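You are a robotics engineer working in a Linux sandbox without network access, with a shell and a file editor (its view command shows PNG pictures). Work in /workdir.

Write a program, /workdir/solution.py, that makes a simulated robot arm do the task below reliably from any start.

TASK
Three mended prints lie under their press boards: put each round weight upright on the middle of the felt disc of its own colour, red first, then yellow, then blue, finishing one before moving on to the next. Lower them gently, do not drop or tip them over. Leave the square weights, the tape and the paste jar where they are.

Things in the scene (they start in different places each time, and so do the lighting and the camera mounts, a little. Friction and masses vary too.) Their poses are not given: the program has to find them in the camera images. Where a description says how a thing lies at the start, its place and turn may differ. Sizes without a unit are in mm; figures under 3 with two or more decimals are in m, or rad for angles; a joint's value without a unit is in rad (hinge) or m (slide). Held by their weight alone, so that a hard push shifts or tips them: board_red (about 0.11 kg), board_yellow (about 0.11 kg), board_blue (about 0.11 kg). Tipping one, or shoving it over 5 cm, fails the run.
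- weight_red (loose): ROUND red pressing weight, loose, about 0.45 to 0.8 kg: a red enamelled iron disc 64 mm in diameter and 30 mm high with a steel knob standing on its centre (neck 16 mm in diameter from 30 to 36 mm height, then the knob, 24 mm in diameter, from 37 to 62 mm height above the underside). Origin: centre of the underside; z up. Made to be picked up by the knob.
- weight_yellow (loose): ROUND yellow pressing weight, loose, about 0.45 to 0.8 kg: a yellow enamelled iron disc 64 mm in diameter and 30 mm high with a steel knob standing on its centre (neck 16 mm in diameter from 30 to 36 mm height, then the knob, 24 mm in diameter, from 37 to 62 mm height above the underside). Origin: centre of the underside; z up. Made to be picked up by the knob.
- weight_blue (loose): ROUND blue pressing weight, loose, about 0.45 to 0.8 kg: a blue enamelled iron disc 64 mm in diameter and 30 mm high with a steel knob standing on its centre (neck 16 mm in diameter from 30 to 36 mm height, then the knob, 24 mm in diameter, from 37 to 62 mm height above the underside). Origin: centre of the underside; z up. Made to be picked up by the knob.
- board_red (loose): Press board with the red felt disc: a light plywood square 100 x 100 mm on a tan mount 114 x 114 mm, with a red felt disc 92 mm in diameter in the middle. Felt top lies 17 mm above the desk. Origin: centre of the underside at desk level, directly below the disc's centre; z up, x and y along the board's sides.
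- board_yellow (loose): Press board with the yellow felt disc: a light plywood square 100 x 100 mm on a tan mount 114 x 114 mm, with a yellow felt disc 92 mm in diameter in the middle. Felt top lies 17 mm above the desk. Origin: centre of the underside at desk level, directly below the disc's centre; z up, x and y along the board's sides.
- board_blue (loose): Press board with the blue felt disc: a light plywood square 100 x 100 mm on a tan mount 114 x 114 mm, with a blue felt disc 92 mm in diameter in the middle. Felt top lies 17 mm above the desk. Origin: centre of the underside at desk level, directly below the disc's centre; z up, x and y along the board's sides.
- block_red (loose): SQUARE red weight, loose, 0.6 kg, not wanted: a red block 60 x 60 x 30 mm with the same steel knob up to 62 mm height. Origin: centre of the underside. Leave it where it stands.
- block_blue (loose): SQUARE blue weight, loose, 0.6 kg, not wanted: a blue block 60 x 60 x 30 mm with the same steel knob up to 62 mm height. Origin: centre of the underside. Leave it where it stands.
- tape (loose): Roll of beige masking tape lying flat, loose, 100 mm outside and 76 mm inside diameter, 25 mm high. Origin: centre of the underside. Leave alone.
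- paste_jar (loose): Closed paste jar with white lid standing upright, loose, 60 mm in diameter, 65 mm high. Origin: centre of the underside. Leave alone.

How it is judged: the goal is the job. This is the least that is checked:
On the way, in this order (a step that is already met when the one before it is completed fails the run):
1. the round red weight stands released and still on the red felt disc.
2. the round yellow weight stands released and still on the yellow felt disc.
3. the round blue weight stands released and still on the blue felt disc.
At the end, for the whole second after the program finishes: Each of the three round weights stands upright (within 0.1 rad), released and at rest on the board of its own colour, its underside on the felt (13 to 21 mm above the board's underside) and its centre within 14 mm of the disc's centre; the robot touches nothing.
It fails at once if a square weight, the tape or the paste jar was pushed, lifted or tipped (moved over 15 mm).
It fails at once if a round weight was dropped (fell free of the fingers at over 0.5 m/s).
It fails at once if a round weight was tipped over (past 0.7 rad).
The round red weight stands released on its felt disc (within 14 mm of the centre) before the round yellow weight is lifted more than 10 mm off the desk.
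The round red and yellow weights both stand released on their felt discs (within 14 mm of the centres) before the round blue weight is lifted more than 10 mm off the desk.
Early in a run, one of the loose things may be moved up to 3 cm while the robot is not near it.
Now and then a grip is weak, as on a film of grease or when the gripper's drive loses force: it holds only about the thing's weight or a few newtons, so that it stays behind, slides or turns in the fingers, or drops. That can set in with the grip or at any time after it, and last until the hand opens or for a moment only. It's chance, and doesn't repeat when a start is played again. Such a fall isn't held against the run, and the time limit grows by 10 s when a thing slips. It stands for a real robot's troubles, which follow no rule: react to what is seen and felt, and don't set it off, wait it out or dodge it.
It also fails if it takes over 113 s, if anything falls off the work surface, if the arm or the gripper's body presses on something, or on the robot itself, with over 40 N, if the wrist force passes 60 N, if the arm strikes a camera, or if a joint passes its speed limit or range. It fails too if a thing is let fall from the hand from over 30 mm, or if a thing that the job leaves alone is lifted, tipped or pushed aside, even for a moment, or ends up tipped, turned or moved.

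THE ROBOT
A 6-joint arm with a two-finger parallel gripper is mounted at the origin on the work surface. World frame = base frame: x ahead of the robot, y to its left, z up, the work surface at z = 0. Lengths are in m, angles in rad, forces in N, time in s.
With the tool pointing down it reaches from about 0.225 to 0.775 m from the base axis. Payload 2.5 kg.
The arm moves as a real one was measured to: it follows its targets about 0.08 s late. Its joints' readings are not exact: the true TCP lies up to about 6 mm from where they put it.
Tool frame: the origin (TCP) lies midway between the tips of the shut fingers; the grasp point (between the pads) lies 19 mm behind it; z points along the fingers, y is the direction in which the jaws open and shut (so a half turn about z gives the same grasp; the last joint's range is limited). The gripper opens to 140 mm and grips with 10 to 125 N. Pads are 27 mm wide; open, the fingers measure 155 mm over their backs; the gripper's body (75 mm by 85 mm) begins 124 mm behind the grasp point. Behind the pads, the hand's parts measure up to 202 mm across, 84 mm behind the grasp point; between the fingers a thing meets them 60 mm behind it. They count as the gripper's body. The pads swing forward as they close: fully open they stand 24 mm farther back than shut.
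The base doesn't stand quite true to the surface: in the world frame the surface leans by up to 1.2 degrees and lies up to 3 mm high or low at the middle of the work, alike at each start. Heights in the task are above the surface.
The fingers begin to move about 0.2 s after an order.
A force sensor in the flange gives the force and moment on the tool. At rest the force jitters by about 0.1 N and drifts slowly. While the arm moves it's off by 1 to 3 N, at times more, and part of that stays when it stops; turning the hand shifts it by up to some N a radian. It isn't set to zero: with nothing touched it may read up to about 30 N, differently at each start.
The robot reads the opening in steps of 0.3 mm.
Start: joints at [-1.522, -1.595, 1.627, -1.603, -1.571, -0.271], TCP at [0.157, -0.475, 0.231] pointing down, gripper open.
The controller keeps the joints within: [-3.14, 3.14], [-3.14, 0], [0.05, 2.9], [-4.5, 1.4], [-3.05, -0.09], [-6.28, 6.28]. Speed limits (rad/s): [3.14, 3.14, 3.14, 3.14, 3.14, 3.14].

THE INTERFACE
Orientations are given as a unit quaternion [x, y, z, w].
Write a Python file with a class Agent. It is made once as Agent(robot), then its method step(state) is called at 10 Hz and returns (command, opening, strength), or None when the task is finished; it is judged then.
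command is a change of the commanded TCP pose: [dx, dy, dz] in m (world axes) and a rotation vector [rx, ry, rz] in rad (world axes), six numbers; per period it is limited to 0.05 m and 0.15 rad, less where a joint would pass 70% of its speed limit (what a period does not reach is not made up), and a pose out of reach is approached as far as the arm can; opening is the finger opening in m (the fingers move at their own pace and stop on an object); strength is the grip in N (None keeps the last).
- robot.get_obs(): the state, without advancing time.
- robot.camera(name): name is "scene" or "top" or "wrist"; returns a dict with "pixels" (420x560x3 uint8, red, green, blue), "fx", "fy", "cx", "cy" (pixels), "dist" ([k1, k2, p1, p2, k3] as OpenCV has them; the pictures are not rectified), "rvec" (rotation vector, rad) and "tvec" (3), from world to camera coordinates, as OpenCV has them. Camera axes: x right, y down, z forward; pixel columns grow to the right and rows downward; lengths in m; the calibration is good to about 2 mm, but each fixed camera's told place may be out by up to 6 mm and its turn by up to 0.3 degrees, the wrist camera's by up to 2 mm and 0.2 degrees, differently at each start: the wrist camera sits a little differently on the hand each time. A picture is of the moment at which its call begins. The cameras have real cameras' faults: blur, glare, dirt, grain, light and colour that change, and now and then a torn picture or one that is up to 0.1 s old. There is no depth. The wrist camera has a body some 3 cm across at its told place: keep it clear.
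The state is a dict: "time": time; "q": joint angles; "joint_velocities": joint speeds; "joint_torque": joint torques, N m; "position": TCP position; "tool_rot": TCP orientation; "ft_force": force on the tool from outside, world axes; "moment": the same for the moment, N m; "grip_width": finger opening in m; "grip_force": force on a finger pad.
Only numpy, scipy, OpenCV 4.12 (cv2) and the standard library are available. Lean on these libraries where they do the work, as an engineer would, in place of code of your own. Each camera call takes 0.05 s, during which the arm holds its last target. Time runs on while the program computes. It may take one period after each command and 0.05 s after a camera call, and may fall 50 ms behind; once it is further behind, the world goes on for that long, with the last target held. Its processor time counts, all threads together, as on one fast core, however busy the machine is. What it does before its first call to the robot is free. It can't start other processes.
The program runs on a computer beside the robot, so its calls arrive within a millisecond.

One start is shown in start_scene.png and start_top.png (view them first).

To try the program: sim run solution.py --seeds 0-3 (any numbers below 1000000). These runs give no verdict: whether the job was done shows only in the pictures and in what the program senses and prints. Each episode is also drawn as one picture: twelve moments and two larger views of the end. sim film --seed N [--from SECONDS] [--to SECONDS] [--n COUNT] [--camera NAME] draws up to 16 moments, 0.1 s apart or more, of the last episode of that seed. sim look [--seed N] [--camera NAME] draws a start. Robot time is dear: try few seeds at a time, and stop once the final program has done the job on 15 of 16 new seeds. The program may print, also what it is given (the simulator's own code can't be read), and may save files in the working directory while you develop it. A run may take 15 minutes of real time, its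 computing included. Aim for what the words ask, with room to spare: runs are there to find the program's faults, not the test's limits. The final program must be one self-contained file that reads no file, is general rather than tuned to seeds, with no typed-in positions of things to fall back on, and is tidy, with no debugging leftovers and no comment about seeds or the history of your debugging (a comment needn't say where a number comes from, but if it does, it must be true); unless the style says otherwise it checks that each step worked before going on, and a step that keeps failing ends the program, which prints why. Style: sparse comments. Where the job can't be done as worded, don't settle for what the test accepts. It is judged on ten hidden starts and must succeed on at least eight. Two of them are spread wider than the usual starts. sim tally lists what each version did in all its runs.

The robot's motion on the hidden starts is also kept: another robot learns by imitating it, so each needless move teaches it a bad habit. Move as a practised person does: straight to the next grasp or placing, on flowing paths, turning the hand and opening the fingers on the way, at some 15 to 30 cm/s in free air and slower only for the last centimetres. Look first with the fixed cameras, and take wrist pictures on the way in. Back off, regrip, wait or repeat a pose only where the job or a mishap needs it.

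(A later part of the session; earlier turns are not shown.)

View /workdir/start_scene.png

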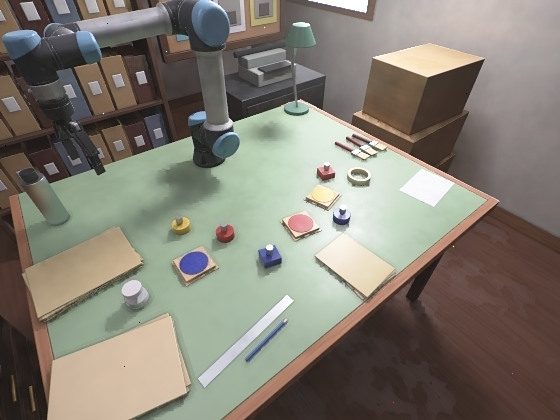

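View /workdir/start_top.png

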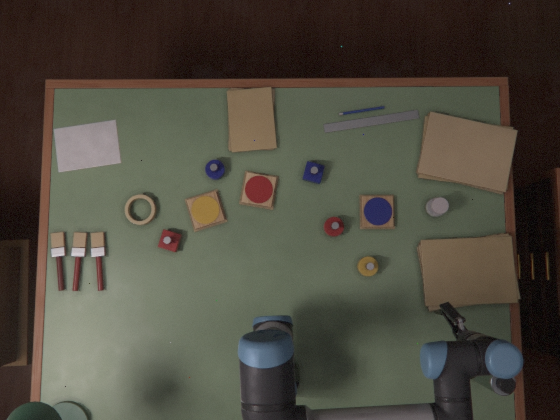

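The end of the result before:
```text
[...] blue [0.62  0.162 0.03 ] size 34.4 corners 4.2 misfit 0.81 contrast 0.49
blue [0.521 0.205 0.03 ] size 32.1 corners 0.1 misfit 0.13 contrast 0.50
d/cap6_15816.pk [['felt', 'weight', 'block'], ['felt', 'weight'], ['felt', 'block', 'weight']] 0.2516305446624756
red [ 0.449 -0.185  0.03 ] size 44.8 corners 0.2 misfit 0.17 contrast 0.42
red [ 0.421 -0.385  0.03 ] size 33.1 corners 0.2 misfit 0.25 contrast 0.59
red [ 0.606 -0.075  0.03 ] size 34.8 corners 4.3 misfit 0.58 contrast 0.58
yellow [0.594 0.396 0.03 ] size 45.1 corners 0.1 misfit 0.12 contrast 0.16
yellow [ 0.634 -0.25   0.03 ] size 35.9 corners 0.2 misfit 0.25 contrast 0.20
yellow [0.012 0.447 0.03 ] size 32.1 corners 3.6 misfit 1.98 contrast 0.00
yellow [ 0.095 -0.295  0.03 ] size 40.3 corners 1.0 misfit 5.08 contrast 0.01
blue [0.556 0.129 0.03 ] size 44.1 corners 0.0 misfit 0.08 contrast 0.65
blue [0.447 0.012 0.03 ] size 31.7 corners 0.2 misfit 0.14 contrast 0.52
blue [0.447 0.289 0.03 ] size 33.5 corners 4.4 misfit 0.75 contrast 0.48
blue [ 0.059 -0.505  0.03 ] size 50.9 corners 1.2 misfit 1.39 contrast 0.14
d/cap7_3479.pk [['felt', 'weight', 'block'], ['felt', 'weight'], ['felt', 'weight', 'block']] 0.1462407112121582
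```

```bash
cd /workdir; cat > motion.py <<'E'


def bezier(a, b, c):
    t = np.linspace(0, 1, 40)[:, None]
    return (1 - t) ** 2 * a + 2 * t * (1 - t) * b + t ** 2 * c


def unit(v):
    return v / (np.linalg.norm(v) + 1e-9)


class Arch:
    """A path straight up from start, across at the given height and straight down to goal, with rounded corners."""

    def __init__(self, start, goal, height, leave, enter, end_speed):
        first = np.array([*start[:2], max(height, start[2])])
        last = np.array([*goal[:2], height])
        middle = (first + last) / 2
        middle[:2] += 2 * unit(middle[:2]) * max(0.0, min(BASE_BERTH, *np.hypot(*np.c_[first, last][:2])) - np.hypot(*middle[:2]))
        corner = min(0.08, np.linalg.norm(last - first) / 2)
        out, back = first + corner * unit(middle - first), last + corner * unit(middle - last)
        points = np.vstack([start, bezier(np.array([*start[:2], max(leave, start[2])]), first, out),
                            bezier(out, middle, back), bezier(back, last, np.array([*goal[:2], enter])), goal])
        along = np.r_[0, np.cumsum(np.linalg.norm(np.diff(points, axis=0), axis=1))]
        self.length = along[-1]
        self.s = np.linspace(0, self.length, int(self.length / 0.002) + 3)
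        self.points = np.column_stack([np.interp(self.s, along, axis) for axis in points.T])
        step = self.s[1]
        bend = np.linalg.norm(np.gradient(np.gradient(self.points, step, axis=0), step, axis=0), axis=1)
        self.limit = np.clip(np.sqrt(1.5 * ACCELERATION / (bend + 1e-6)), 0.08, SPEED)
        self.limit[-1] = end_speed
        for i in range(len(self.s) - 2, -1, -1):
            self.limit[i] = min(self.limit[i], np.sqrt(self.limit[i + 1] ** 2 + 2 * BRAKING * step))

    def at(self, s):
        return np.array([np.interp(s, self.s, axis) for axis in self.points.T])

    def speed(self, s, previous):
        return min(previous + ACCELERATION * PERIOD, np.interp(s + previous * PERIOD / 2, self.s, self.limit))


def facing(point):
    """Hand pointing down with its camera on the side away from the base."""
    return Rotation.from_euler("xz", [np.pi, np.arctan2(point[1], point[0])])

PERIOD=0.1; SPEED=0.28; ACCELERATION=0.8; BRAKING=0.4; BASE_BERTH=0.32
E
cat > hover.py <<'E'
import pickle
class Agent:
    def __init__(s,robot):
        s.r=robot;s.g=s.run();s.log=[];s.pics=[]
    def step(s,st):
        s.st=st
        c=next(s.g,None)
        s.log.append((st,s.cmd.copy()))
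        if c is None: pickle.dump((s.log,s.pics,s.top),open('d/hov_%d.pk'%(abs(s.top['tvec'][0])*1e6),'wb'))
        return c
    def run(s):
        s.cmd=s.st['position'].copy();s.rot=Rotation.from_quat(s.st['tool_rot'])
        s.top=s.r.camera('top');v=View(s.top);F={c:survey(v,c) for c in COLOURS}
        for c,k in (('red','weight'),('yellow','weight'),('yellow','felt'),('blue','weight')):
            g=F[c][k].copy();g[2]=0.08
            a=Arch(s.cmd,g,0.15,0.09,0.10,0.02);d=0;v=0
            n=0
            while n<3:
                if d>=a.length:n+=1
                if a.length-d<0.22:
                    st=s.r.get_obs();s.pics.append((c,k,F[c][k],st,s.r.camera('wrist')))
                v=a.speed(d,v);d=min(a.length,d+v*0.1);p=a.at(d);R=facing(p)
                dr=(R*s.rot.inv()).as_rotvec();dp=p-s.cmd;s.cmd=p;s.rot=R
                yield np.r_[dp,dr],0.06,60
E
cat vision.py motion.py hover.py > h.py; sim run h.py --seeds 0-1; ls d pics
cat > v3.py <<'E'
import pickle,glob,cv2,numpy as np
np.set_printoptions(precision=4,suppress=True,linewidth=150)
fs=sorted(glob.glob('d/hov*'))
log,pics,top=pickle.load(open(fs[0],'rb'))
for st,c in log[:70]: print('%.2f'%st['time'],st['position'],c,st['ft_force'].round(1),'%.4f'%st['grip_width'],st['joint_velocities'][:3].round(2))
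ims=[p[4]['pixels'][...,::-1] for p in pics]
print(len(ims))
sel=ims[::3][:16]
while len(sel)<16: sel.append(sel[0]*0)
cv2.imwrite('w.png',np.vstack([np.hstack(sel[i:i+4]) for i in range(0,16,4)]))
E
python3 v3.py
```

View /workdir/w.png

```text
seed 0: ran (16.3 s, 0.05 s of it while the program computed)
  peaks (forces smoothed over 0.04 s; joint_speed as a share of its limit): {'wrist_N': 3.43, 'joint_speed': 0.29}
seed 1: ran (16.3 s)
  peaks (forces smoothed over 0.04 s; joint_speed as a share of its limit): {'wrist_N': 3.37, 'joint_speed': 0.28}
seed 0 drawn, picture: /workdir/pics/film_10_0.png
seed 1 drawn, picture: /workdir/pics/film_10_1.png
2 run
d:
cap0_10662.pk
cap1_7663.pk
cap2_130.pk
cap3_23939.pk
cap4_8413.pk
cap5_7684.pk
cap6_15816.pk
cap7_3479.pk
hov_130.pk
hov_23939.pk

pics:
film_10_0.png
film_10_1.png
0.00 [ 0.1572 -0.4746  0.2312] [ 0.1602 -0.4673  0.2303] [  9.   16.9 -28.3] 0.1401 [ 0. -0. -0.]
0.20 [ 0.1581 -0.4723  0.2308] [ 0.1661 -0.4525  0.2285] [  7.1  16.8 -28.9] 0.1401 [ 0.05 -0.11  0.13]
0.30 [ 0.1618 -0.4632  0.2297] [ 0.1751 -0.4304  0.2259] [  7.3  15.7 -27.4] 0.1401 [ 0.13 -0.26  0.28]
0.40 [ 0.1686 -0.4466  0.2277] [ 0.1856 -0.4046  0.2228] [  7.2  15.8 -27.8] 0.1176 [ 0.22 -0.4   0.42]
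0.50 [ 0.1779 -0.4238  0.2251] [ 0.196  -0.3789  0.2196] [  8.2  16.1 -28.1] 0.0926 [ 0.29 -0.47  0.48]
0.60 [ 0.1884 -0.3983  0.2221] [ 0.2065 -0.3531  0.2165] [  6.9  16.2 -28.4] 0.0676 [ 0.33 -0.47  0.46]
0.70 [ 0.1989 -0.3725  0.2191] [ 0.2169 -0.3273  0.2134] [  6.5  16.6 -28.5] 0.0600 [ 0.37 -0.45  0.43]
0.80 [ 0.2094 -0.3467  0.2159] [ 0.2274 -0.3015  0.2103] [  6.7  17.1 -29.4] 0.0600 [ 0.41 -0.43  0.39]
0.90 [ 0.2198 -0.3209  0.2128] [ 0.2378 -0.2757  0.2072] [  6.5  16.1 -28.8] 0.0600 [ 0.45 -0.41  0.35]
1.00 [ 0.2303 -0.2952  0.2097] [ 0.2483 -0.2499  0.2041] [  6.7  17.  -29.5] 0.0600 [ 0.5  -0.37  0.32]
1.10 [ 0.2408 -0.2694  0.2066] [ 0.2588 -0.2241  0.201 ] [  6.6  16.8 -29. ] 0.0600 [ 0.56 -0.33  0.28]
1.20 [ 0.2513 -0.2436  0.2034] [ 0.2692 -0.1983  0.1979] [  7.5  17.8 -29.2] 0.0600 [ 0.62 -0.29  0.24]
1.30 [ 0.2618 -0.2178  0.2003] [ 0.2797 -0.1726  0.1948] [  3.8  16.3 -28.8] 0.0600 [ 0.67 -0.24  0.21]
1.40 [ 0.2722 -0.1921  0.1972] [ 0.2901 -0.1468  0.1917] [  5.2  18.5 -29.1] 0.0600 [ 0.73 -0.18  0.17]
1.50 [ 0.2827 -0.1663  0.1941] [ 0.3006 -0.121   0.1886] [  5.2  17.9 -28.6] 0.0600 [ 0.78 -0.12  0.14]
1.60 [ 0.2931 -0.1406  0.191 ] [ 0.311  -0.0952  0.1855] [  4.7  17.3 -28.4] 0.0600 [ 0.83 -0.05  0.1 ]
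1.70 [ 0.3036 -0.1148  0.1878] [ 0.3215 -0.0694  0.1824] [  3.8  15.4 -28.6] 0.0600 [0.87 0.02 0.07]
1.80 [ 0.314  -0.0891  0.1848] [ 0.3319 -0.0436  0.1792] [  2.7  15.4 -29. ] 0.0600 [0.89 0.09 0.03]
1.90 [ 0.3245 -0.0633  0.1817] [ 0.3424 -0.0178  0.1761] [  4.1  13.9 -28.4] 0.0600 [ 0.9   0.16 -0.01]
2.00 [ 0.3349 -0.0375  0.1786] [0.3529 0.008  0.173 ] [  2.8  14.4 -28.5] 0.0600 [ 0.89  0.23 -0.04]
2.10 [ 0.3453 -0.0118  0.1755] [0.3633 0.0338 0.1699] [  2.3  13.9 -27.6] 0.0600 [ 0.87  0.29 -0.08]
2.20 [0.3558 0.014  0.1724] [0.3738 0.0595 0.1668] [  0.5  13.7 -28.5] 0.0600 [ 0.84  0.34 -0.12]
2.30 [0.3662 0.0398 0.1693] [0.3842 0.0853 0.1637] [  2.2  14.9 -27.5] 0.0600 [ 0.8   0.38 -0.16]
2.45 [0.3772 0.0673 0.166 ] [0.3947 0.1111 0.1606] [  1.4  12.5 -28.7] 0.0600 [ 0.62  0.35 -0.17]
2.60 [0.3876 0.093  0.1629] [0.4051 0.1369 0.1572] [  1.    9.9 -28.8] 0.0600 [ 0.58  0.38 -0.21]
2.75 [0.3981 0.1188 0.1597] [0.4153 0.162  0.1503] [  2.1  11.7 -29.4] 0.0600 [ 0.54  0.4  -0.23]
2.90 [0.4086 0.1444 0.1552] [0.4234 0.182  0.1387] [  2.2   9.7 -27.4] 0.0600 [ 0.49  0.42 -0.2 ]
3.05 [0.4181 0.1679 0.1469] [0.4284 0.1942 0.1231] [  2.2   9.5 -26.8] 0.0600 [ 0.37  0.38 -0.09]
3.20 [0.4252 0.1856 0.1341] [0.4302 0.1987 0.1074] [  1.2  10.7 -27.3] 0.0600 [0.22 0.29 0.06]
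3.35 [0.4291 0.1955 0.1184] [0.4304 0.1991 0.0949] [  1.6  10.3 -26.6] 0.0600 [0.09 0.18 0.17]
3.50 [0.4304 0.1988 0.1037] [0.4304 0.1991 0.0864] [  2.5  12.7 -27.9] 0.0600 [0.01 0.11 0.18]
3.65 [0.4304 0.1991 0.0923] [0.4304 0.1991 0.0818] [  1.6  12.1 -28.3] 0.0600 [-0.    0.07  0.13]
3.80 [0.4303 0.1991 0.085 ] [0.4304 0.1991 0.08  ] [  2.2  11.4 -27.7] 0.0600 [0.   0.04 0.07]
3.95 [0.4303 0.1991 0.0813] [0.4304 0.1991 0.08  ] [  1.6  12.2 -28.3] 0.0600 [-0.    0.02  0.03]
4.10 [0.4303 0.1991 0.08  ] [0.4304 0.1991 0.08  ] [  1.7  12.5 -28.2] 0.0600 [0. 0. 0.]
4.25 [0.4304 0.1991 0.08  ] [0.4304 0.1991 0.08  ] [  1.9  12.7 -28.1] 0.0600 [-0. -0.  0.]
4.40 [0.4304 0.1991 0.08  ] [0.4304 0.1991 0.088 ] [  1.7  12.7 -28. ] 0.0600 [-0. -0. -0.]
4.50 [0.4301 0.199  0.0824] [0.4311 0.1981 0.1039] [  2.1  11.7 -29.5] 0.0600 [ 0.   -0.06 -0.11]
4.60 [0.4304 0.1987 0.0922] [0.4369 0.1907 0.1258] [  2.4  12.5 -29.7] 0.0600 [-0.02 -0.13 -0.26]
4.70 [0.4328 0.1959 0.1095] [0.4487 0.1755 0.1409] [  1.1  11.5 -28.8] 0.0600 [-0.14 -0.13 -0.43]
4.80 [0.4406 0.1866 0.1292] [0.4652 0.1543 0.1485] [  1.   12.5 -28.8] 0.0600 [-0.31 -0.01 -0.43]
4.90 [0.4536 0.1702 0.1426] [0.4823 0.1322 0.15  ] [  2.2  12.1 -27.3] 0.0600 [-0.45  0.13 -0.37]
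5.00 [0.4699 0.1491 0.1488] [0.4995 0.1101 0.15  ] [  2.8  12.  -28.2] 0.0600 [-0.47  0.22 -0.29]
5.10 [0.4868 0.127  0.1501] [0.5166 0.088  0.15  ] [  0.1  13.6 -29.9] 0.0600 [-0.45  0.27 -0.28]
5.20 [0.5039 0.1049 0.1501] [0.5338 0.0659 0.15  ] [  2.4  12.1 -30.2] 0.0600 [-0.42  0.3  -0.31]
5.30 [0.5211 0.0828 0.1501] [0.551  0.0438 0.15  ] [  3.5  13.3 -29.7] 0.0600 [-0.4   0.32 -0.35]
5.45 [0.5391 0.0593 0.15  ] [0.5682 0.0217 0.15  ] [  0.4  15.8 -28. ] 0.0600 [-0.3   0.29 -0.33]
5.60 [0.5563 0.0372 0.1501] [ 0.5853 -0.0005  0.15  ] [  0.9  16.5 -27.7] 0.0600 [-0.28  0.31 -0.36]
5.75 [0.5735 0.0151 0.1501] [ 0.6025 -0.0225  0.1483] [  1.7  15.3 -27.9] 0.0600 [-0.26  0.32 -0.39]
5.90 [ 0.5907 -0.007   0.1496] [ 0.618  -0.0425  0.1415] [  0.8  13.9 -26.9] 0.0600 [-0.24  0.34 -0.4 ]
6.05 [ 0.6074 -0.0285  0.1464] [ 0.6289 -0.0566  0.1289] [  1.7  16.3 -27.5] 0.0600 [-0.21  0.35 -0.32]
6.20 [ 0.6216 -0.0468  0.1379] [ 0.634  -0.0631  0.1131] [  2.4  15.6 -26.7] 0.0600 [-0.14  0.29 -0.13]
6.35 [ 0.6307 -0.0587  0.1242] [ 0.635  -0.0644  0.0992] [  2.4  14.7 -25.9] 0.0600 [-0.06  0.19  0.07]
6.50 [ 0.6344 -0.0636  0.1089] [ 0.635  -0.0644  0.0891] [  1.7  14.2 -27.4] 0.0600 [-0.01  0.1   0.16]
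6.65 [ 0.6351 -0.0644  0.0962] [ 0.635  -0.0644  0.0831] [  3.9  14.5 -27.7] 0.0600 [0.   0.06 0.14]
6.80 [ 0.635  -0.0644  0.0873] [ 0.635  -0.0644  0.081 ] [  2.2  14.7 -28.1] 0.0600 [-0.    0.04  0.08]
6.95 [ 0.6349 -0.0644  0.0824] [ 0.635  -0.0644  0.08  ] [  2.6  14.8 -27.4] 0.0600 [0.   0.01 0.03]
7.10 [ 0.635  -0.0644  0.0807] [ 0.635  -0.0644  0.08  ] [  2.7  15.2 -28.1] 0.0600 [-0.    0.01  0.01]
7.25 [ 0.6349 -0.0644  0.08  ] [ 0.635  -0.0644  0.08  ] [  3.   15.1 -28.5] 0.0600 [-0.  0.  0.]
7.40 [ 0.635  -0.0644  0.08  ] [ 0.635  -0.0644  0.08  ] [  3.2  15.  -28.3] 0.0600 [-0.  0. -0.]
7.55 [ 0.635  -0.0644  0.08  ] [ 0.635  -0.0644  0.088 ] [  3.1  15.1 -28.2] 0.0600 [ 0.  0. -0.]
7.65 [ 0.6347 -0.0643  0.0823] [ 0.6347 -0.0631  0.1039] [  2.8  14.4 -29.6] 0.0600 [ 0.   -0.05 -0.1 ]
7.75 [ 0.6346 -0.0639  0.0921] [ 0.6329 -0.0539  0.1258] [  2.4  14.6 -29.4] 0.0600 [ 0.01 -0.11 -0.23]
7.85 [ 0.634  -0.0604  0.1094] [ 0.6292 -0.0354  0.1408] [  4.3  14.  -29.1] 0.0600 [ 0.11 -0.18 -0.29]
7.95 [ 0.6322 -0.049   0.1291] [ 0.624  -0.0091  0.1484] [  2.3  14.1 -27. ] 0.0600 [ 0.24 -0.2  -0.16]
8.05 [ 0.6283 -0.0286  0.1424] [0.6185 0.0183 0.15  ] [  2.7  14.2 -29. ] 0.0600 [ 0.37 -0.19  0.01]
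8.15 [ 0.623  -0.0023  0.1486] [0.6131 0.0458 0.15  ] [  1.4  12.4 -28.2] 0.0600 [ 0.42 -0.14  0.11]
8.25 [0.6175 0.0251 0.1501] [0.6076 0.0732 0.15  ] [  3.   12.7 -28.3] 0.0600 [ 0.43 -0.1   0.13]
8.35 [0.6119 0.0526 0.1501] [0.6021 0.1007 0.15  ] [  1.4  11.7 -28. ] 0.0600 [ 0.44 -0.07  0.09]
8.45 [0.6065 0.08   0.1501] [0.5967 0.1282 0.15  ] [  1.1  13.3 -27.8] 0.0600 [ 0.45 -0.04  0.06]
58
```

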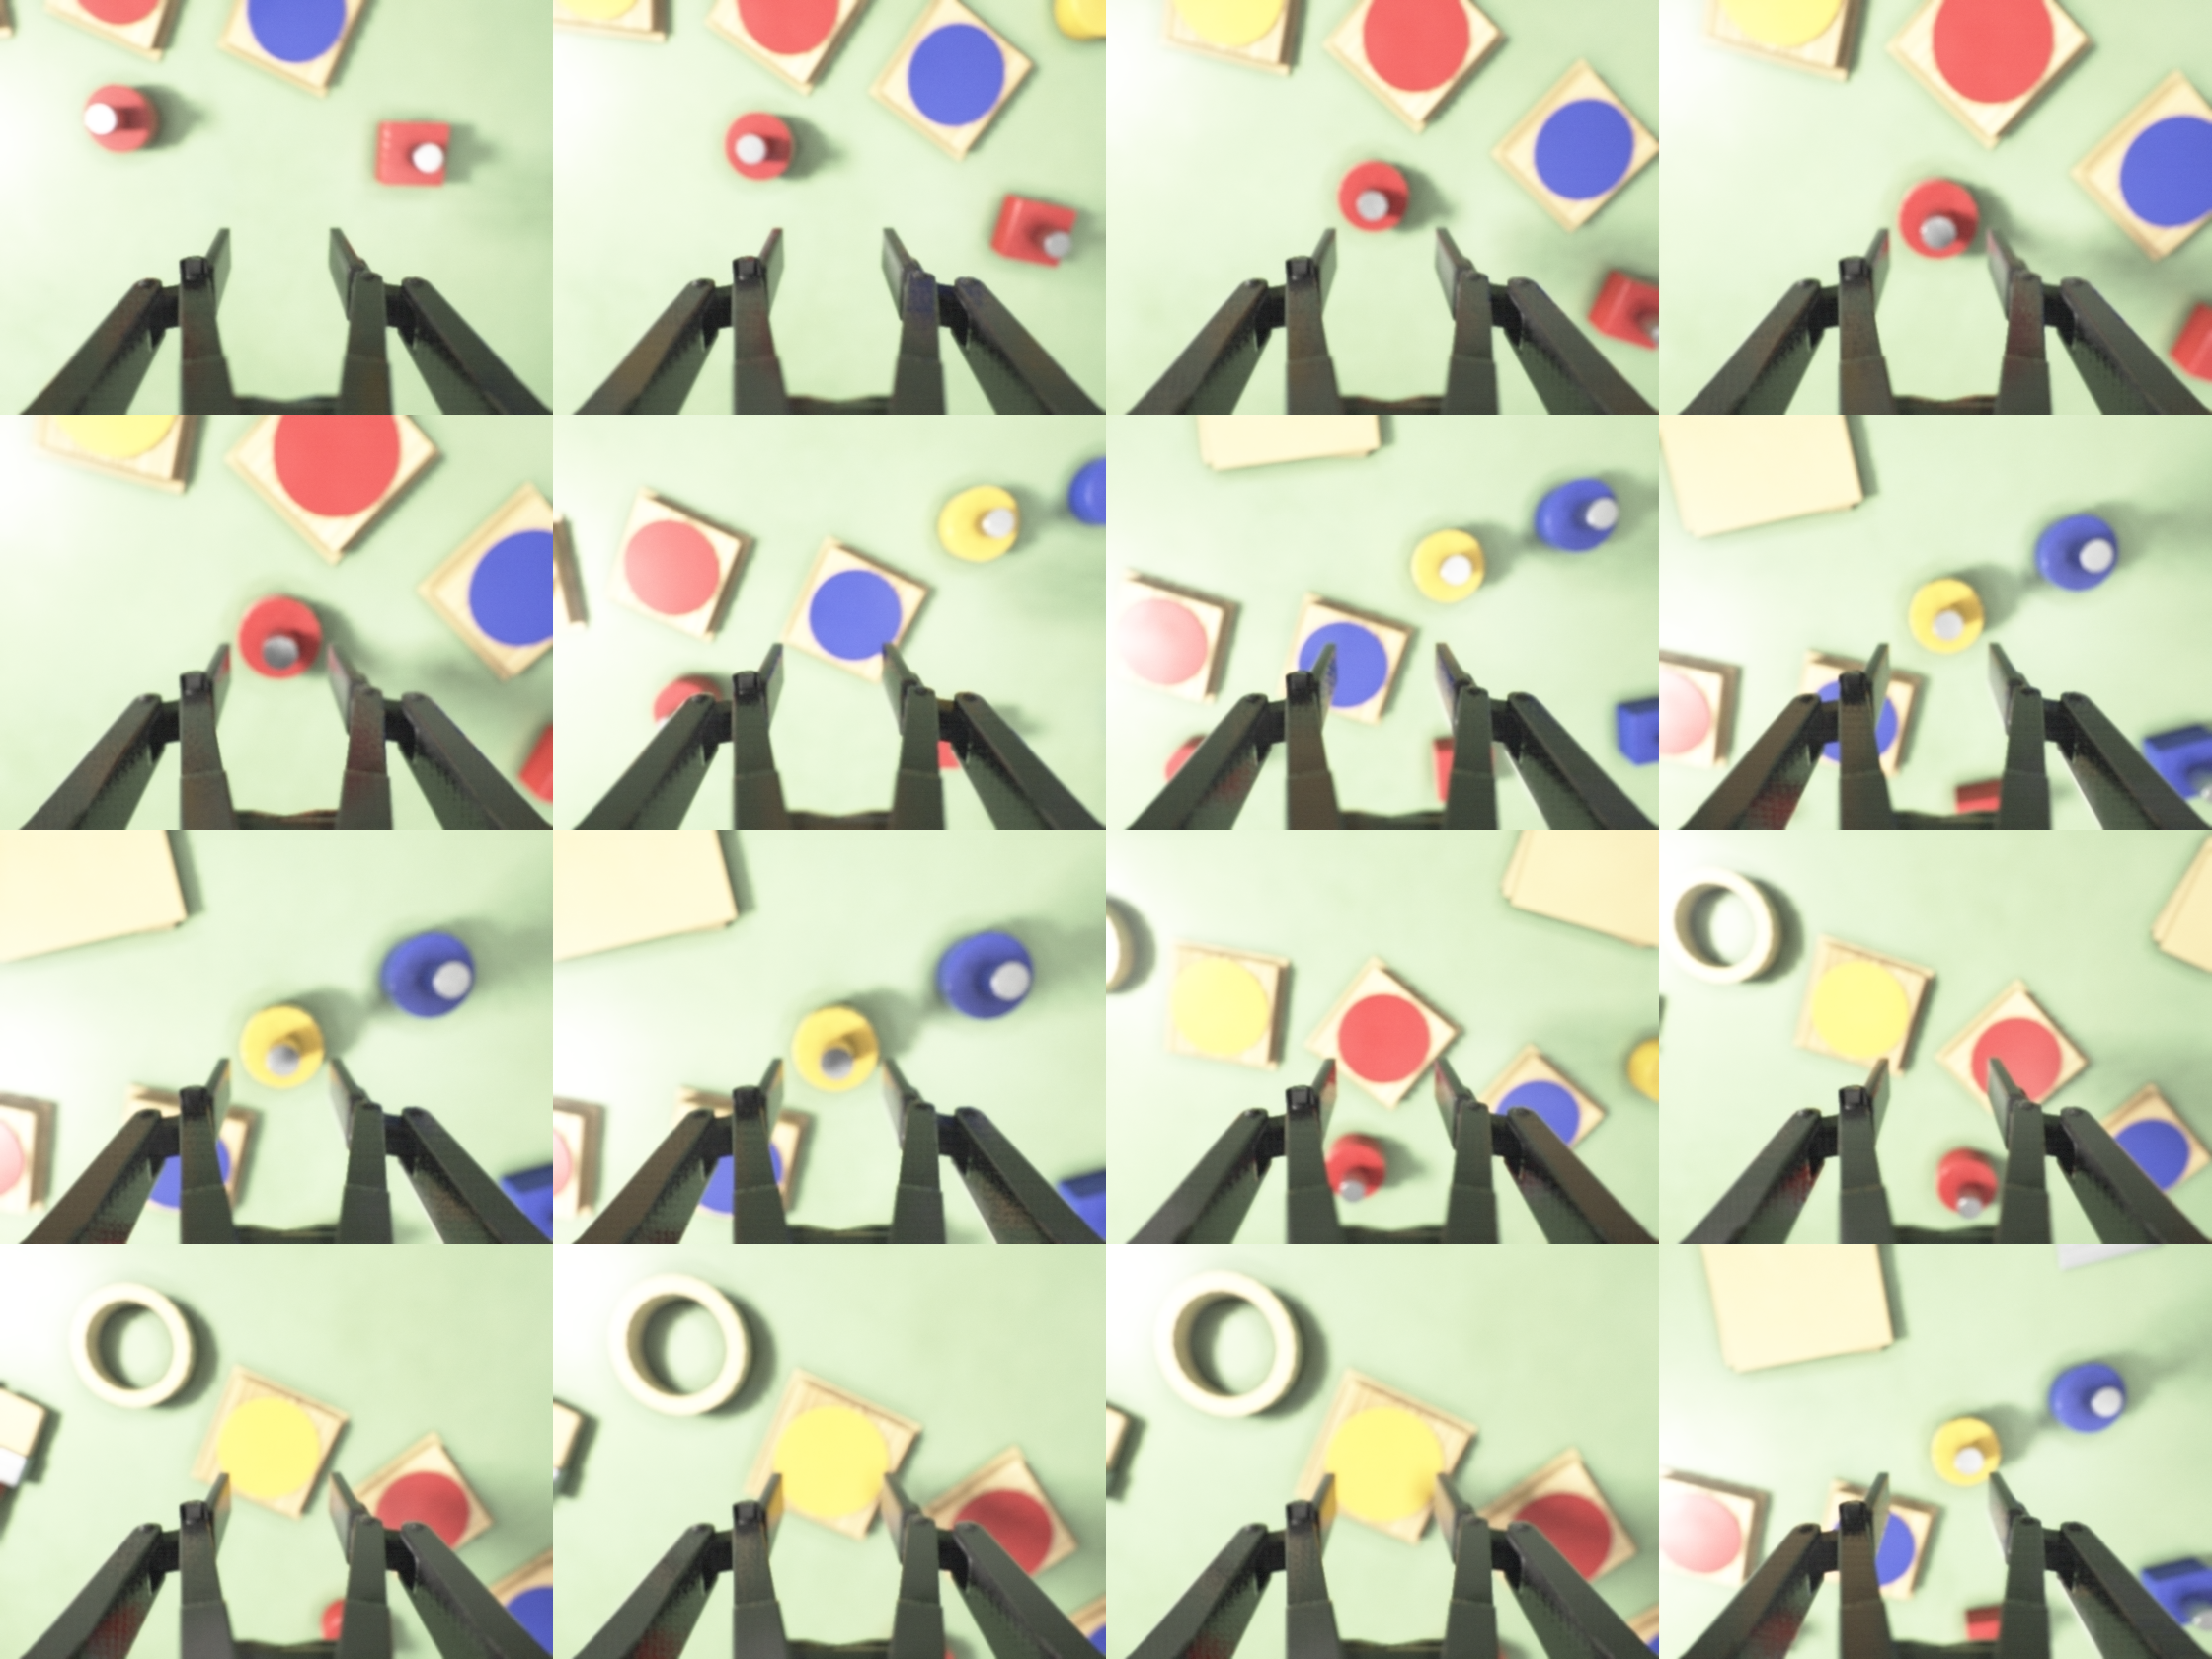

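```bash
cd /workdir; cat > wfit.py <<'E'


def miss(eye, points, top, disc):
    """How far the rays from eye through points pass outside an upright disc with its top face's centre at top."""
    slope = (points - eye)[..., :2] / (eye[2] - points[..., 2:])
    at_top = eye[:2] + slope * (eye[2] - top[2]) - top[:2]
    depth = np.clip(-(at_top * slope).sum(-1) / ((slope ** 2).sum(-1) + 1e-9), 0, disc.thickness)
    return np.linalg.norm(at_top + slope * depth[..., None], axis=-1) - disc.radius


def find_disc(view, colour, disc, guess, reach, hidden):
    """Top-face centre of a disc within reach of guess, or None; hidden(points) tells what the hand covers."""
    cell = 0.002
    half = int((reach + disc.radius) / cell) + 4
    axis = np.arange(-half, half + 1) * cell
    grid = guess + np.stack([*np.meshgrid(axis, axis, indexing="ij"), np.zeros((len(axis),) * 2)], -1)
    image = cv2.GaussianBlur(tint(view.sample(grid), colour), (0, 0), 1.0)
    gx, gy = np.gradient(image)
    gain = ~hidden(grid) / (np.hypot(gx, gy) + 3.0)
    ring = np.arange(-int(disc.radius / cell) - 3, int(disc.radius / cell) + 4) * cell
    rx, ry = np.meshgrid(ring, ring, indexing="ij")
    r = np.hypot(rx, ry) + 1e-9
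    band = np.exp(-0.5 * ((r - disc.radius) / 0.002) ** 2) / r
    votes = -sum(cv2.filter2D((g * gain).astype(np.float32), -1, (band * k).astype(np.float32)) for g, k in ((gx, rx), (gy, ry)))
    votes[np.linalg.norm(grid - guess, axis=-1) > reach] = -np.inf
    top = grid[np.unravel_index(votes.argmax(), votes.shape)]

    for span in (0.010, 0.007):
        radii = np.linspace(disc.radius - 0.003, disc.radius + 0.03, 34)
        rim = radii[np.abs(miss(view.eye, top + SPOKES[:, None] * radii[:, None], top, disc)).argmin(1)]
        offsets = np.linspace(-span, span, 41)
        probes = top + SPOKES[:, None] * (rim[:, None] + offsets)[..., None]
        profile = tint(view.sample(probes), colour)
        inner, outer = profile[:, :6].mean(1), profile[:, -6:].mean(1)
        share = np.clip((profile - outer[:, None]) / np.maximum(inner - outer, 1e-3)[:, None], 0, 1)
        edge = top + SPOKES * (rim + span * (2 * share.mean(1) - 1))[:, None]
        seen = ~hidden(probes[:, ::10]).any(1)
        usable = seen & (inner - outer > 10)
        if usable.sum() < 18:
            return None
        points, plane = edge[usable], top[2]
        fit = least_squares(lambda c: np.r_[miss(view.eye, points, c, disc), 0.02 * (c[2] - guess[2])], top,
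                            loss="cauchy", f_scale=0.0007, x_scale=0.01, max_nfev=12)
        top = fit.x
    good = np.abs(fit.fun[:-1]) < 0.0015
    if DEBUG: print('   seen',seen.sum(),'usable',usable.sum(),'good',good.sum(),'mad %.2f'%(1e3*np.median(abs(fit.fun))),'con %.0f'%np.median((inner-outer)[usable]),end=' ')
    if good.sum() < max(18, 0.6 * seen.sum()) or abs(top[2] - guess[2]) > 0.035:
        return None
    return top

def hider(view, st, held=None):
    rot=Rotation.from_quat(st['tool_rot']).as_matrix(); tcp=st['position']
    def hidden(points):
        eye, rays = (view.eye - tcp) @ rot, (points - view.eye) @ rot
        tips = eye[:2] - rays[..., :2] * eye[2] / rays[..., 2:]
        mask = (tips[..., 0] < 0.018) & (abs(tips[..., 1]) > st['grip_width'] / 2 - 0.004)
        uv = view.project(points)
        mask |= (uv < 2).any(-1) | (uv > np.array(view.rgb.shape[1::-1]) - 3).any(-1)
        if held is not None:
            mask |= miss(view.eye, points, held, WEIGHT) < 0.005
        return mask
    return hidden
E
cat > t2.py <<'E'
exec(open('vision.py').read()+open('wfit.py').read())
import pickle,glob,time
np.set_printoptions(precision=1,suppress=True,linewidth=150)
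DEBUG=True
for f in sorted(glob.glob('d/hov*')):
  log,pics,top=pickle.load(open(f,'rb'));last=None
  for c,k,g,st,sh in pics:
    if last!=(c,k):print(c,k,g*1e3)
    last=(c,k)
    t=time.time();v=View(sh);r=find_disc(v,c,WEIGHT if k=='weight' else FELT,g,0.05,hider(v,st))
    print((st['position']-g)*1e3,None if r is None else (r-g)*1e3,'%.0fms'%((time.time()-t)*1e3))
E
python3 t2.py
```

```text
red weight [430.4 199.1  30. ]
   seen 72 usable 72 good 72 mad 0.54 con 113 [ -64.2 -159.3  139.3] [ -2.9   9.6 -13.9] 40ms
   seen 72 usable 72 good 72 mad 0.48 con 132 [ -53.2 -131.9  136. ] [ -2.9   7.9 -16.1] 27ms
   seen 72 usable 72 good 70 mad 0.42 con 145 [ -42.7 -106.1  132.9] [ -2.9   5.4 -15.7] 25ms
   seen 72 usable 72 good 68 mad 0.22 con 153 [-32.2 -80.3 129.7] [ -2.5   2.6 -12.7] 23ms
   seen 72 usable 72 good 72 mad 0.24 con 159 [-21.8 -54.8 125.2] [ -2.1   0.6 -10.8] 24ms
   seen 72 usable 72 good 72 mad 0.26 con 166 [-12.2 -31.2 116.9] [-1.8 -1.  -8.4] 19ms
   seen 70 usable 70 good 70 mad 0.34 con 170 [ -5.1 -13.5 104.1] [-2.3 -2.1 -9.3] 19ms
   seen 68 usable 68 good 68 mad 0.34 con 171 [-1.2 -3.6 88.4] [ -3.   -3.1 -10.8] 14ms
   seen 61 usable 61 good 61 mad 0.32 con 171 [ 0.  -0.3 73.7] [ -3.4  -3.6 -11.2] 19ms
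   seen 57 usable 57 good 56 mad 0.31 con 173 [ 0.1  0.  62.3] [ -3.8  -3.8 -11.6] 29ms
   seen 56 usable 56 good 54 mad 0.27 con 172 [-0. -0. 55.] [ -4.   -3.8 -12. ] 30ms
   seen 54 usable 54 good 50 mad 0.25 con 172 [-0.  -0.  51.3] [ -4.2  -3.9 -12.5] 25ms
   seen 54 usable 54 good 49 mad 0.21 con 171 [-0. -0. 50.] [ -4.3  -3.9 -12.8] 26ms
   seen 54 usable 54 good 49 mad 0.22 con 173 [ 0. -0. 50.] [ -4.4  -3.9 -12.9] 24ms
yellow weight [635.  -64.4  30. ]
   seen 72 usable 65 good 61 mad 0.25 con 76 [-113.9  147.1  120.1] [ 5.8 -0.8  6. ] 28ms
   seen 72 usable 72 good 67 mad 0.30 con 75 [-95.8 123.6 120. ] [ 5.4 -1.   7.2] 26ms
   seen 72 usable 72 good 70 mad 0.18 con 73 [-78.6 101.6 120.1] [ 5.1 -1.5  7.1] 28ms
   seen 72 usable 72 good 72 mad 0.34 con 71 [-61.5  79.5 120.1] [ 4.9 -3.6  3. ] 27ms
   seen 72 usable 72 good 71 mad 0.44 con 71 [-44.2  57.4 119.6] [ 4.3 -3.5  4.1] 29ms
   seen 72 usable 72 good 72 mad 0.28 con 75 [-27.5  35.9 116.4] [ 3.7 -3.8  3.7] 27ms
   seen 68 usable 68 good 68 mad 0.16 con 78 [-13.4  17.6 107.9] [ 2.6 -4.2  1.9] 30ms
   seen 66 usable 66 good 66 mad 0.17 con 78 [-4.3  5.7 94.2] [ 1.6 -4.2  0.5] 29ms
   seen 65 usable 65 good 65 mad 0.23 con 77 [-0.6  0.8 78.9] [ 0.8 -4.3 -1.1] 29ms
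   seen 61 usable 61 good 61 mad 0.23 con 77 [ 0.1 -0.1 66.2] [ 0.4 -4.2 -1.5] 28ms
   seen 59 usable 59 good 59 mad 0.25 con 77 [ 0.  -0.  57.3] [ 0.3 -4.1 -1.8] 33ms
   seen 55 usable 55 good 55 mad 0.19 con 77 [-0.  -0.  52.4] [ 0.2 -4.2 -1.8] 32ms
   seen 55 usable 55 good 55 mad 0.19 con 79 [ 0.  -0.  50.7] [ 0.2 -4.2 -1.8] 31ms
   seen 55 usable 55 good 55 mad 0.16 con 78 [-0. -0. 50.] [ 0.2 -4.2 -1.8] 31ms
   seen 55 usable 55 good 55 mad 0.16 con 78 [ 0. -0. 50.] [ 0.2 -4.2 -1.9] 31ms
yellow felt [547.2 377.   17. ]
   seen 52 usable 46 good 37 mad 0.70 con 32 [  37.4 -187.1  133.1] [ 2.  -8.8 17.1] 30ms
   seen 54 usable 54 good 53 mad 0.28 con 44 [  31.6 -158.   133. ] [-0.1 -6.  12.2] 30ms
   seen 56 usable 56 good 56 mad 0.33 con 50 [  26.2 -130.7  133. ] [-0.3 -4.5 11.7] 31ms
   seen 55 usable 55 good 55 mad 0.27 con 51 [  20.7 -103.2  132.9] [-0.3 -3.3 10.1] 31ms
   seen 55 usable 55 good 55 mad 0.30 con 52 [ 15.3 -75.7 132.7] [-0.  -2.4  9.2] 29ms
   seen 59 usable 59 good 59 mad 0.27 con 53 [ 10.  -48.8 130.2] [-0.1 -1.4  7.2] 30ms
   seen 63 usable 63 good 63 mad 0.23 con 55 [  5.3 -25.1 122.7] [-0.  -1.1  5.9] 28ms
   seen 60 usable 60 good 60 mad 0.24 con 56 [  2.1  -8.9 109.7] [-0.2 -0.9  4.7] 29ms
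   seen 55 usable 55 good 55 mad 0.21 con 57 [ 0.5 -1.5 94.4] [-0.1 -0.9  4.6] 25ms
   seen 53 usable 53 good 53 mad 0.19 con 57 [ 0.1  0.  81. ] [-0.1 -0.9  4.4] 34ms
   seen 51 usable 51 good 51 mad 0.21 con 57 [ 0.   0.  71.5] [-0.2 -1.1  4.1] 36ms
   seen 51 usable 51 good 51 mad 0.21 con 58 [-0. -0. 66.] [-0.1 -1.1  4. ] 36ms
   seen 51 usable 51 good 51 mad 0.20 con 58 [ 0.  -0.  63.9] [-0.1 -1.1  3.9] 36ms
   seen 49 usable 49 good 49 mad 0.18 con 58 [-0. -0. 63.] [-0.1 -1.1  3.9] 27ms
   seen 49 usable 49 good 49 mad 0.20 con 58 [ 0. -0. 63.] [-0.1 -1.2  3.8] 25ms
blue weight [ 676.1 -180.6   30. ]
   seen 72 usable 72 good 72 mad 0.39 con 112 [-38.8 169.  120. ] [ 5.5 -9.1 -6.1] 29ms
   seen 72 usable 72 good 71 mad 0.42 con 115 [-32.2 140.1 120. ] [ 4.7 -8.3 -5.4] 32ms
   seen 72 usable 72 good 72 mad 0.44 con 116 [-25.9 112.9 120.1] [ 3.9 -8.2 -6.4] 31ms
   seen 72 usable 72 good 70 mad 0.40 con 116 [-19.6  85.7 120. ] [ 3.3 -7.5 -6.4] 27ms
   seen 72 usable 72 good 72 mad 0.47 con 120 [-13.2  58.4 118.7] [ 2.3 -6.9 -7.5] 31ms
   seen 65 usable 65 good 65 mad 0.49 con 126 [ -7.3  33.  113.2] [ 1.4 -6.  -6.1] 32ms
   seen 66 usable 66 good 66 mad 0.49 con 126 [ -2.9  13.8 102.1] [ 0.5 -5.3 -6.4] 32ms
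   seen 66 usable 66 good 66 mad 0.40 con 126 [-0.6  3.3 87.1] [-0.9 -4.6 -9.3] 27ms
   seen 65 usable 65 good 57 mad 0.34 con 125 [ 0.   0.1 72.5] [ -1.9  -4.  -11.4] 28ms
   seen 62 usable 62 good 54 mad 0.35 con 124 [ 0.1 -0.1 61.6] [ -2.4  -3.8 -12.5] 38ms
   seen 60 usable 60 good 52 mad 0.39 con 124 [-0.  -0.  54.6] [ -2.4  -3.9 -11.8] 31ms
   seen 59 usable 59 good 51 mad 0.34 con 124 [-0.   0.  51.2] [ -2.5  -3.8 -12.1] 42ms
   seen 58 usable 58 good 50 mad 0.34 con 124 [-0.  0. 50.] [ -2.7  -3.8 -12.5] 42ms
   seen 57 usable 57 good 49 mad 0.38 con 124 [ 0. -0. 50.] [ -2.6  -3.9 -12.2] 40ms
red weight [524.6 411.8  30. ]
   seen 58 usable 58 good 52 mad 0.46 con 79 [ -68.5 -166.   135.4] [  9.9   6.1 -17.3] 23ms
   seen 72 usable 72 good 72 mad 0.48 con 92 [ -57.3 -138.6  132.7] [  9.1   1.4 -13.2] 27ms
   seen 72 usable 72 good 72 mad 0.32 con 96 [ -46.6 -112.8  130.5] [ 8.9 -2.2 -6.8] 38ms
   seen 72 usable 72 good 72 mad 0.19 con 96 [-35.9 -87.1 128.1] [  0.5 -23.4  -2.4] 29ms
   seen 72 usable 72 good 72 mad 0.16 con 95 [-25.2 -61.4 125. ] [  0.4 -24.   -3.2] 28ms
   seen 72 usable 72 good 72 mad 0.20 con 94 [-15.  -37.  118.6] [  0.1 -25.   -5. ] 29ms
   seen 66 usable 66 good 66 mad 0.29 con 93 [ -6.9 -17.3 107.4] [ -0.4 -26.5  -6.9] 35ms
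   seen 58 usable 58 good 58 mad 0.27 con 92 [-2.  -5.3 92.3] [ -0.5 -27.6  -6.8] 32ms
   seen 51 usable 51 good 51 mad 0.32 con 91 [-0.2 -0.7 77. ] [ -0.8 -28.2  -6.7] 33ms
   seen 49 usable 49 good 49 mad 0.41 con 88 [ 0.1  0.  64.7] [ -1.2 -28.5  -7.6] 33ms
   seen 47 usable 47 good 47 mad 0.40 con 89 [ 0.  -0.  56.4] [ -1.2 -28.5  -7.2] 34ms
   seen 47 usable 47 good 47 mad 0.30 con 88 [-0.1 -0.  51.9] [ -1.2 -28.6  -7.6] 34ms
   seen 46 usable 46 good 46 mad 0.41 con 88 [-0.  -0.  50.4] [ -1.3 -28.6  -7.7] 36ms
   seen 46 usable 46 good 46 mad 0.34 con 88 [-0.  0. 50.] [ -1.3 -28.5  -7.6] 35ms
   seen 46 usable 46 good 46 mad 0.43 con 89 [-0.  0. 50.] [ -1.3 -28.6  -7.7] 35ms
yellow weight [ 333.8 -263.6   30. ]
   seen 45 usable 39 good 38 mad 0.18 con 45 [ 52.2 183.5 120.1] [ 13.2 -18.    2.4] 31ms
   seen 58 usable 45 good 44 mad 0.17 con 44 [ 44. 155. 120.] [ 12.  -19.5  -0.5] 34ms
   seen 67 usable 60 good 59 mad 0.32 con 48 [ 36.4 128.1 120. ] [ 11.6 -17.7   6.4] 26ms
   seen 72 usable 72 good 72 mad 0.25 con 46 [ 28.8 101.2 120. ] [ 11.1 -17.7   7.1] 19ms
   seen 72 usable 72 good 72 mad 0.19 con 46 [ 21.3  74.3 119.7] [ 10.6 -17.6   7.2] 26ms
   seen 72 usable 72 good 72 mad 0.18 con 46 [ 13.9  47.8 117.2] [ 10.1 -17.5   7.5] 35ms
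   seen 68 usable 68 good 68 mad 0.25 con 47 [  7.3  24.5 109.6] [  9.7 -17.3   8. ] 31ms
   seen 68 usable 68 good 68 mad 0.24 con 46 [ 2.8  8.6 96.7] [  9.2 -17.2   7.2] 34ms
   seen 68 usable 68 good 68 mad 0.24 con 46 [ 0.6  1.4 81.4] [  8.8 -17.1   6.6] 30ms
   seen 67 usable 67 good 67 mad 0.25 con 46 [ 0.1 -0.1 68.1] [  8.7 -17.1   6.4] 32ms
   seen 65 usable 65 good 65 mad 0.29 con 45 [ 0.  -0.  58.5] [  8.6 -17.    6. ] 29ms
   seen 65 usable 65 good 65 mad 0.28 con 45 [-0.   0.  53.1] [  8.6 -17.    5.8] 34ms
   seen 64 usable 64 good 64 mad 0.32 con 45 [-0.  -0.  50.9] [  8.4 -17.    5.6] 30ms
   seen 64 usable 64 good 64 mad 0.32 con 46 [-0.  0. 50.] [  8.5 -17.    5.4] 33ms
   seen 64 usable 64 good 64 mad 0.33 con 46 [ 0.  0. 50.] [  8.4 -17.    5.5] 29ms
yellow felt [ 509.7 -156.1   17. ]
   seen 72 usable 72 good 72 mad 0.36 con 33 [-143.9  -88.7  125.6] [  9.3 -11.7   5.7] 28ms
   seen 72 usable 72 good 72 mad 0.35 con 32 [-120.   -73.6  132.1] [  9.6 -12.2   5.7] 32ms
   seen 72 usable 72 good 72 mad 0.37 con 32 [-96.2 -59.  133.1] [  9.9 -12.8   6.2] 36ms
   seen 72 usable 72 good 72 mad 0.36 con 32 [-72.3 -44.4 132.9] [ 10.4 -13.2   6.9] 30ms
   seen 72 usable 72 good 72 mad 0.35 con 32 [-48.4 -29.9 131.3] [ 10.6 -13.3   7. ] 34ms
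   seen 72 usable 72 good 72 mad 0.33 con 32 [-26.5 -16.6 125.2] [ 10.9 -13.4   6.8] 31ms
   seen 69 usable 69 good 69 mad 0.36 con 32 [-10.5  -6.8 113.6] [ 11.  -13.7   7.3] 35ms
   seen 64 usable 64 good 64 mad 0.31 con 32 [-2.3 -1.7 98.3] [ 10.8 -13.8   6.7] 36ms
   seen 62 usable 62 good 62 mad 0.34 con 32 [-0.  -0.1 84.1] [ 10.7 -13.9   6.3] 35ms
   seen 58 usable 58 good 58 mad 0.32 con 32 [ 0.  -0.  73.6] [ 10.6 -14.    6.1] 34ms
   seen 58 usable 58 good 58 mad 0.34 con 31 [-0.   0.  67.1] [ 10.7 -14.1   6.1] 37ms
   seen 57 usable 57 good 57 mad 0.29 con 31 [ 0.   0.  64.1] [ 10.7 -14.    6.1] 35ms
   seen 57 usable 57 good 57 mad 0.30 con 31 [-0.  0. 63.] [ 10.7 -14.    6.1] 37ms
   seen 57 usable 57 good 57 mad 0.32 con 31 [ 0. -0. 63.] [ 10.7 -14.1   6.1] 23ms
blue weight [700.7 -98.7  30. ]
   seen 35 usable 35 good 35 mad 0.33 con 58 [-175.2  -53.    99.3] [ 21.8  -3.9 -19.2] 18ms
   seen 47 usable 47 good 43 mad 0.50 con 66 [-154.1  -46.6  113.5] [ 20.7  -5.5 -17.9] 17ms
   seen 72 usable 72 good 71 mad 0.31 con 71 [-128.1  -38.8  119.2] [16.8 -9.  -9.4] 19ms
   seen 72 usable 72 good 72 mad 0.16 con 73 [-101.4  -30.7  120.2] [ 14.7 -10.6  -5.1] 19ms
   seen 72 usable 72 good 72 mad 0.18 con 73 [-74.6 -22.6 119.9] [ 13.3 -11.9  -0.9] 34ms
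   seen 72 usable 72 good 72 mad 0.14 con 72 [-48.2 -14.7 117.5] [ 13.  -12.3  -2.1] 32ms
   seen 72 usable 72 good 72 mad 0.16 con 72 [-24.9  -7.7 110. ] [ 12.5 -12.8  -2.5] 36ms
   seen 72 usable 72 good 72 mad 0.15 con 72 [-8.9 -2.8 97.1] [ 11.3 -13.2  -4.9] 26ms
   seen 68 usable 68 good 68 mad 0.21 con 71 [-1.6 -0.5 81.7] [ 10.6 -13.4  -5.6] 37ms
   seen 65 usable 65 good 65 mad 0.26 con 72 [ 0.1 -0.  68.3] [ 10.4 -13.5  -5.7] 36ms
   seen 64 usable 64 good 64 mad 0.27 con 72 [ 0.  -0.  58.7] [ 10.2 -13.5  -5.6] 19ms
   seen 63 usable 63 good 63 mad 0.26 con 72 [-0.1  0.  53.1] [ 10.3 -13.5  -5.5] 16ms
   seen 63 usable 63 good 63 mad 0.27 con 72 [-0.   0.  50.9] [ 10.3 -13.5  -5.2] 17ms
   seen 62 usable 62 good 62 mad 0.26 con 72 [-0.  0. 50.] [ 10.2 -13.5  -5.5] 15ms
   seen 62 usable 62 good 62 mad 0.25 con 72 [-0. -0. 50.] [ 10.2 -13.5  -5.4] 17ms
```

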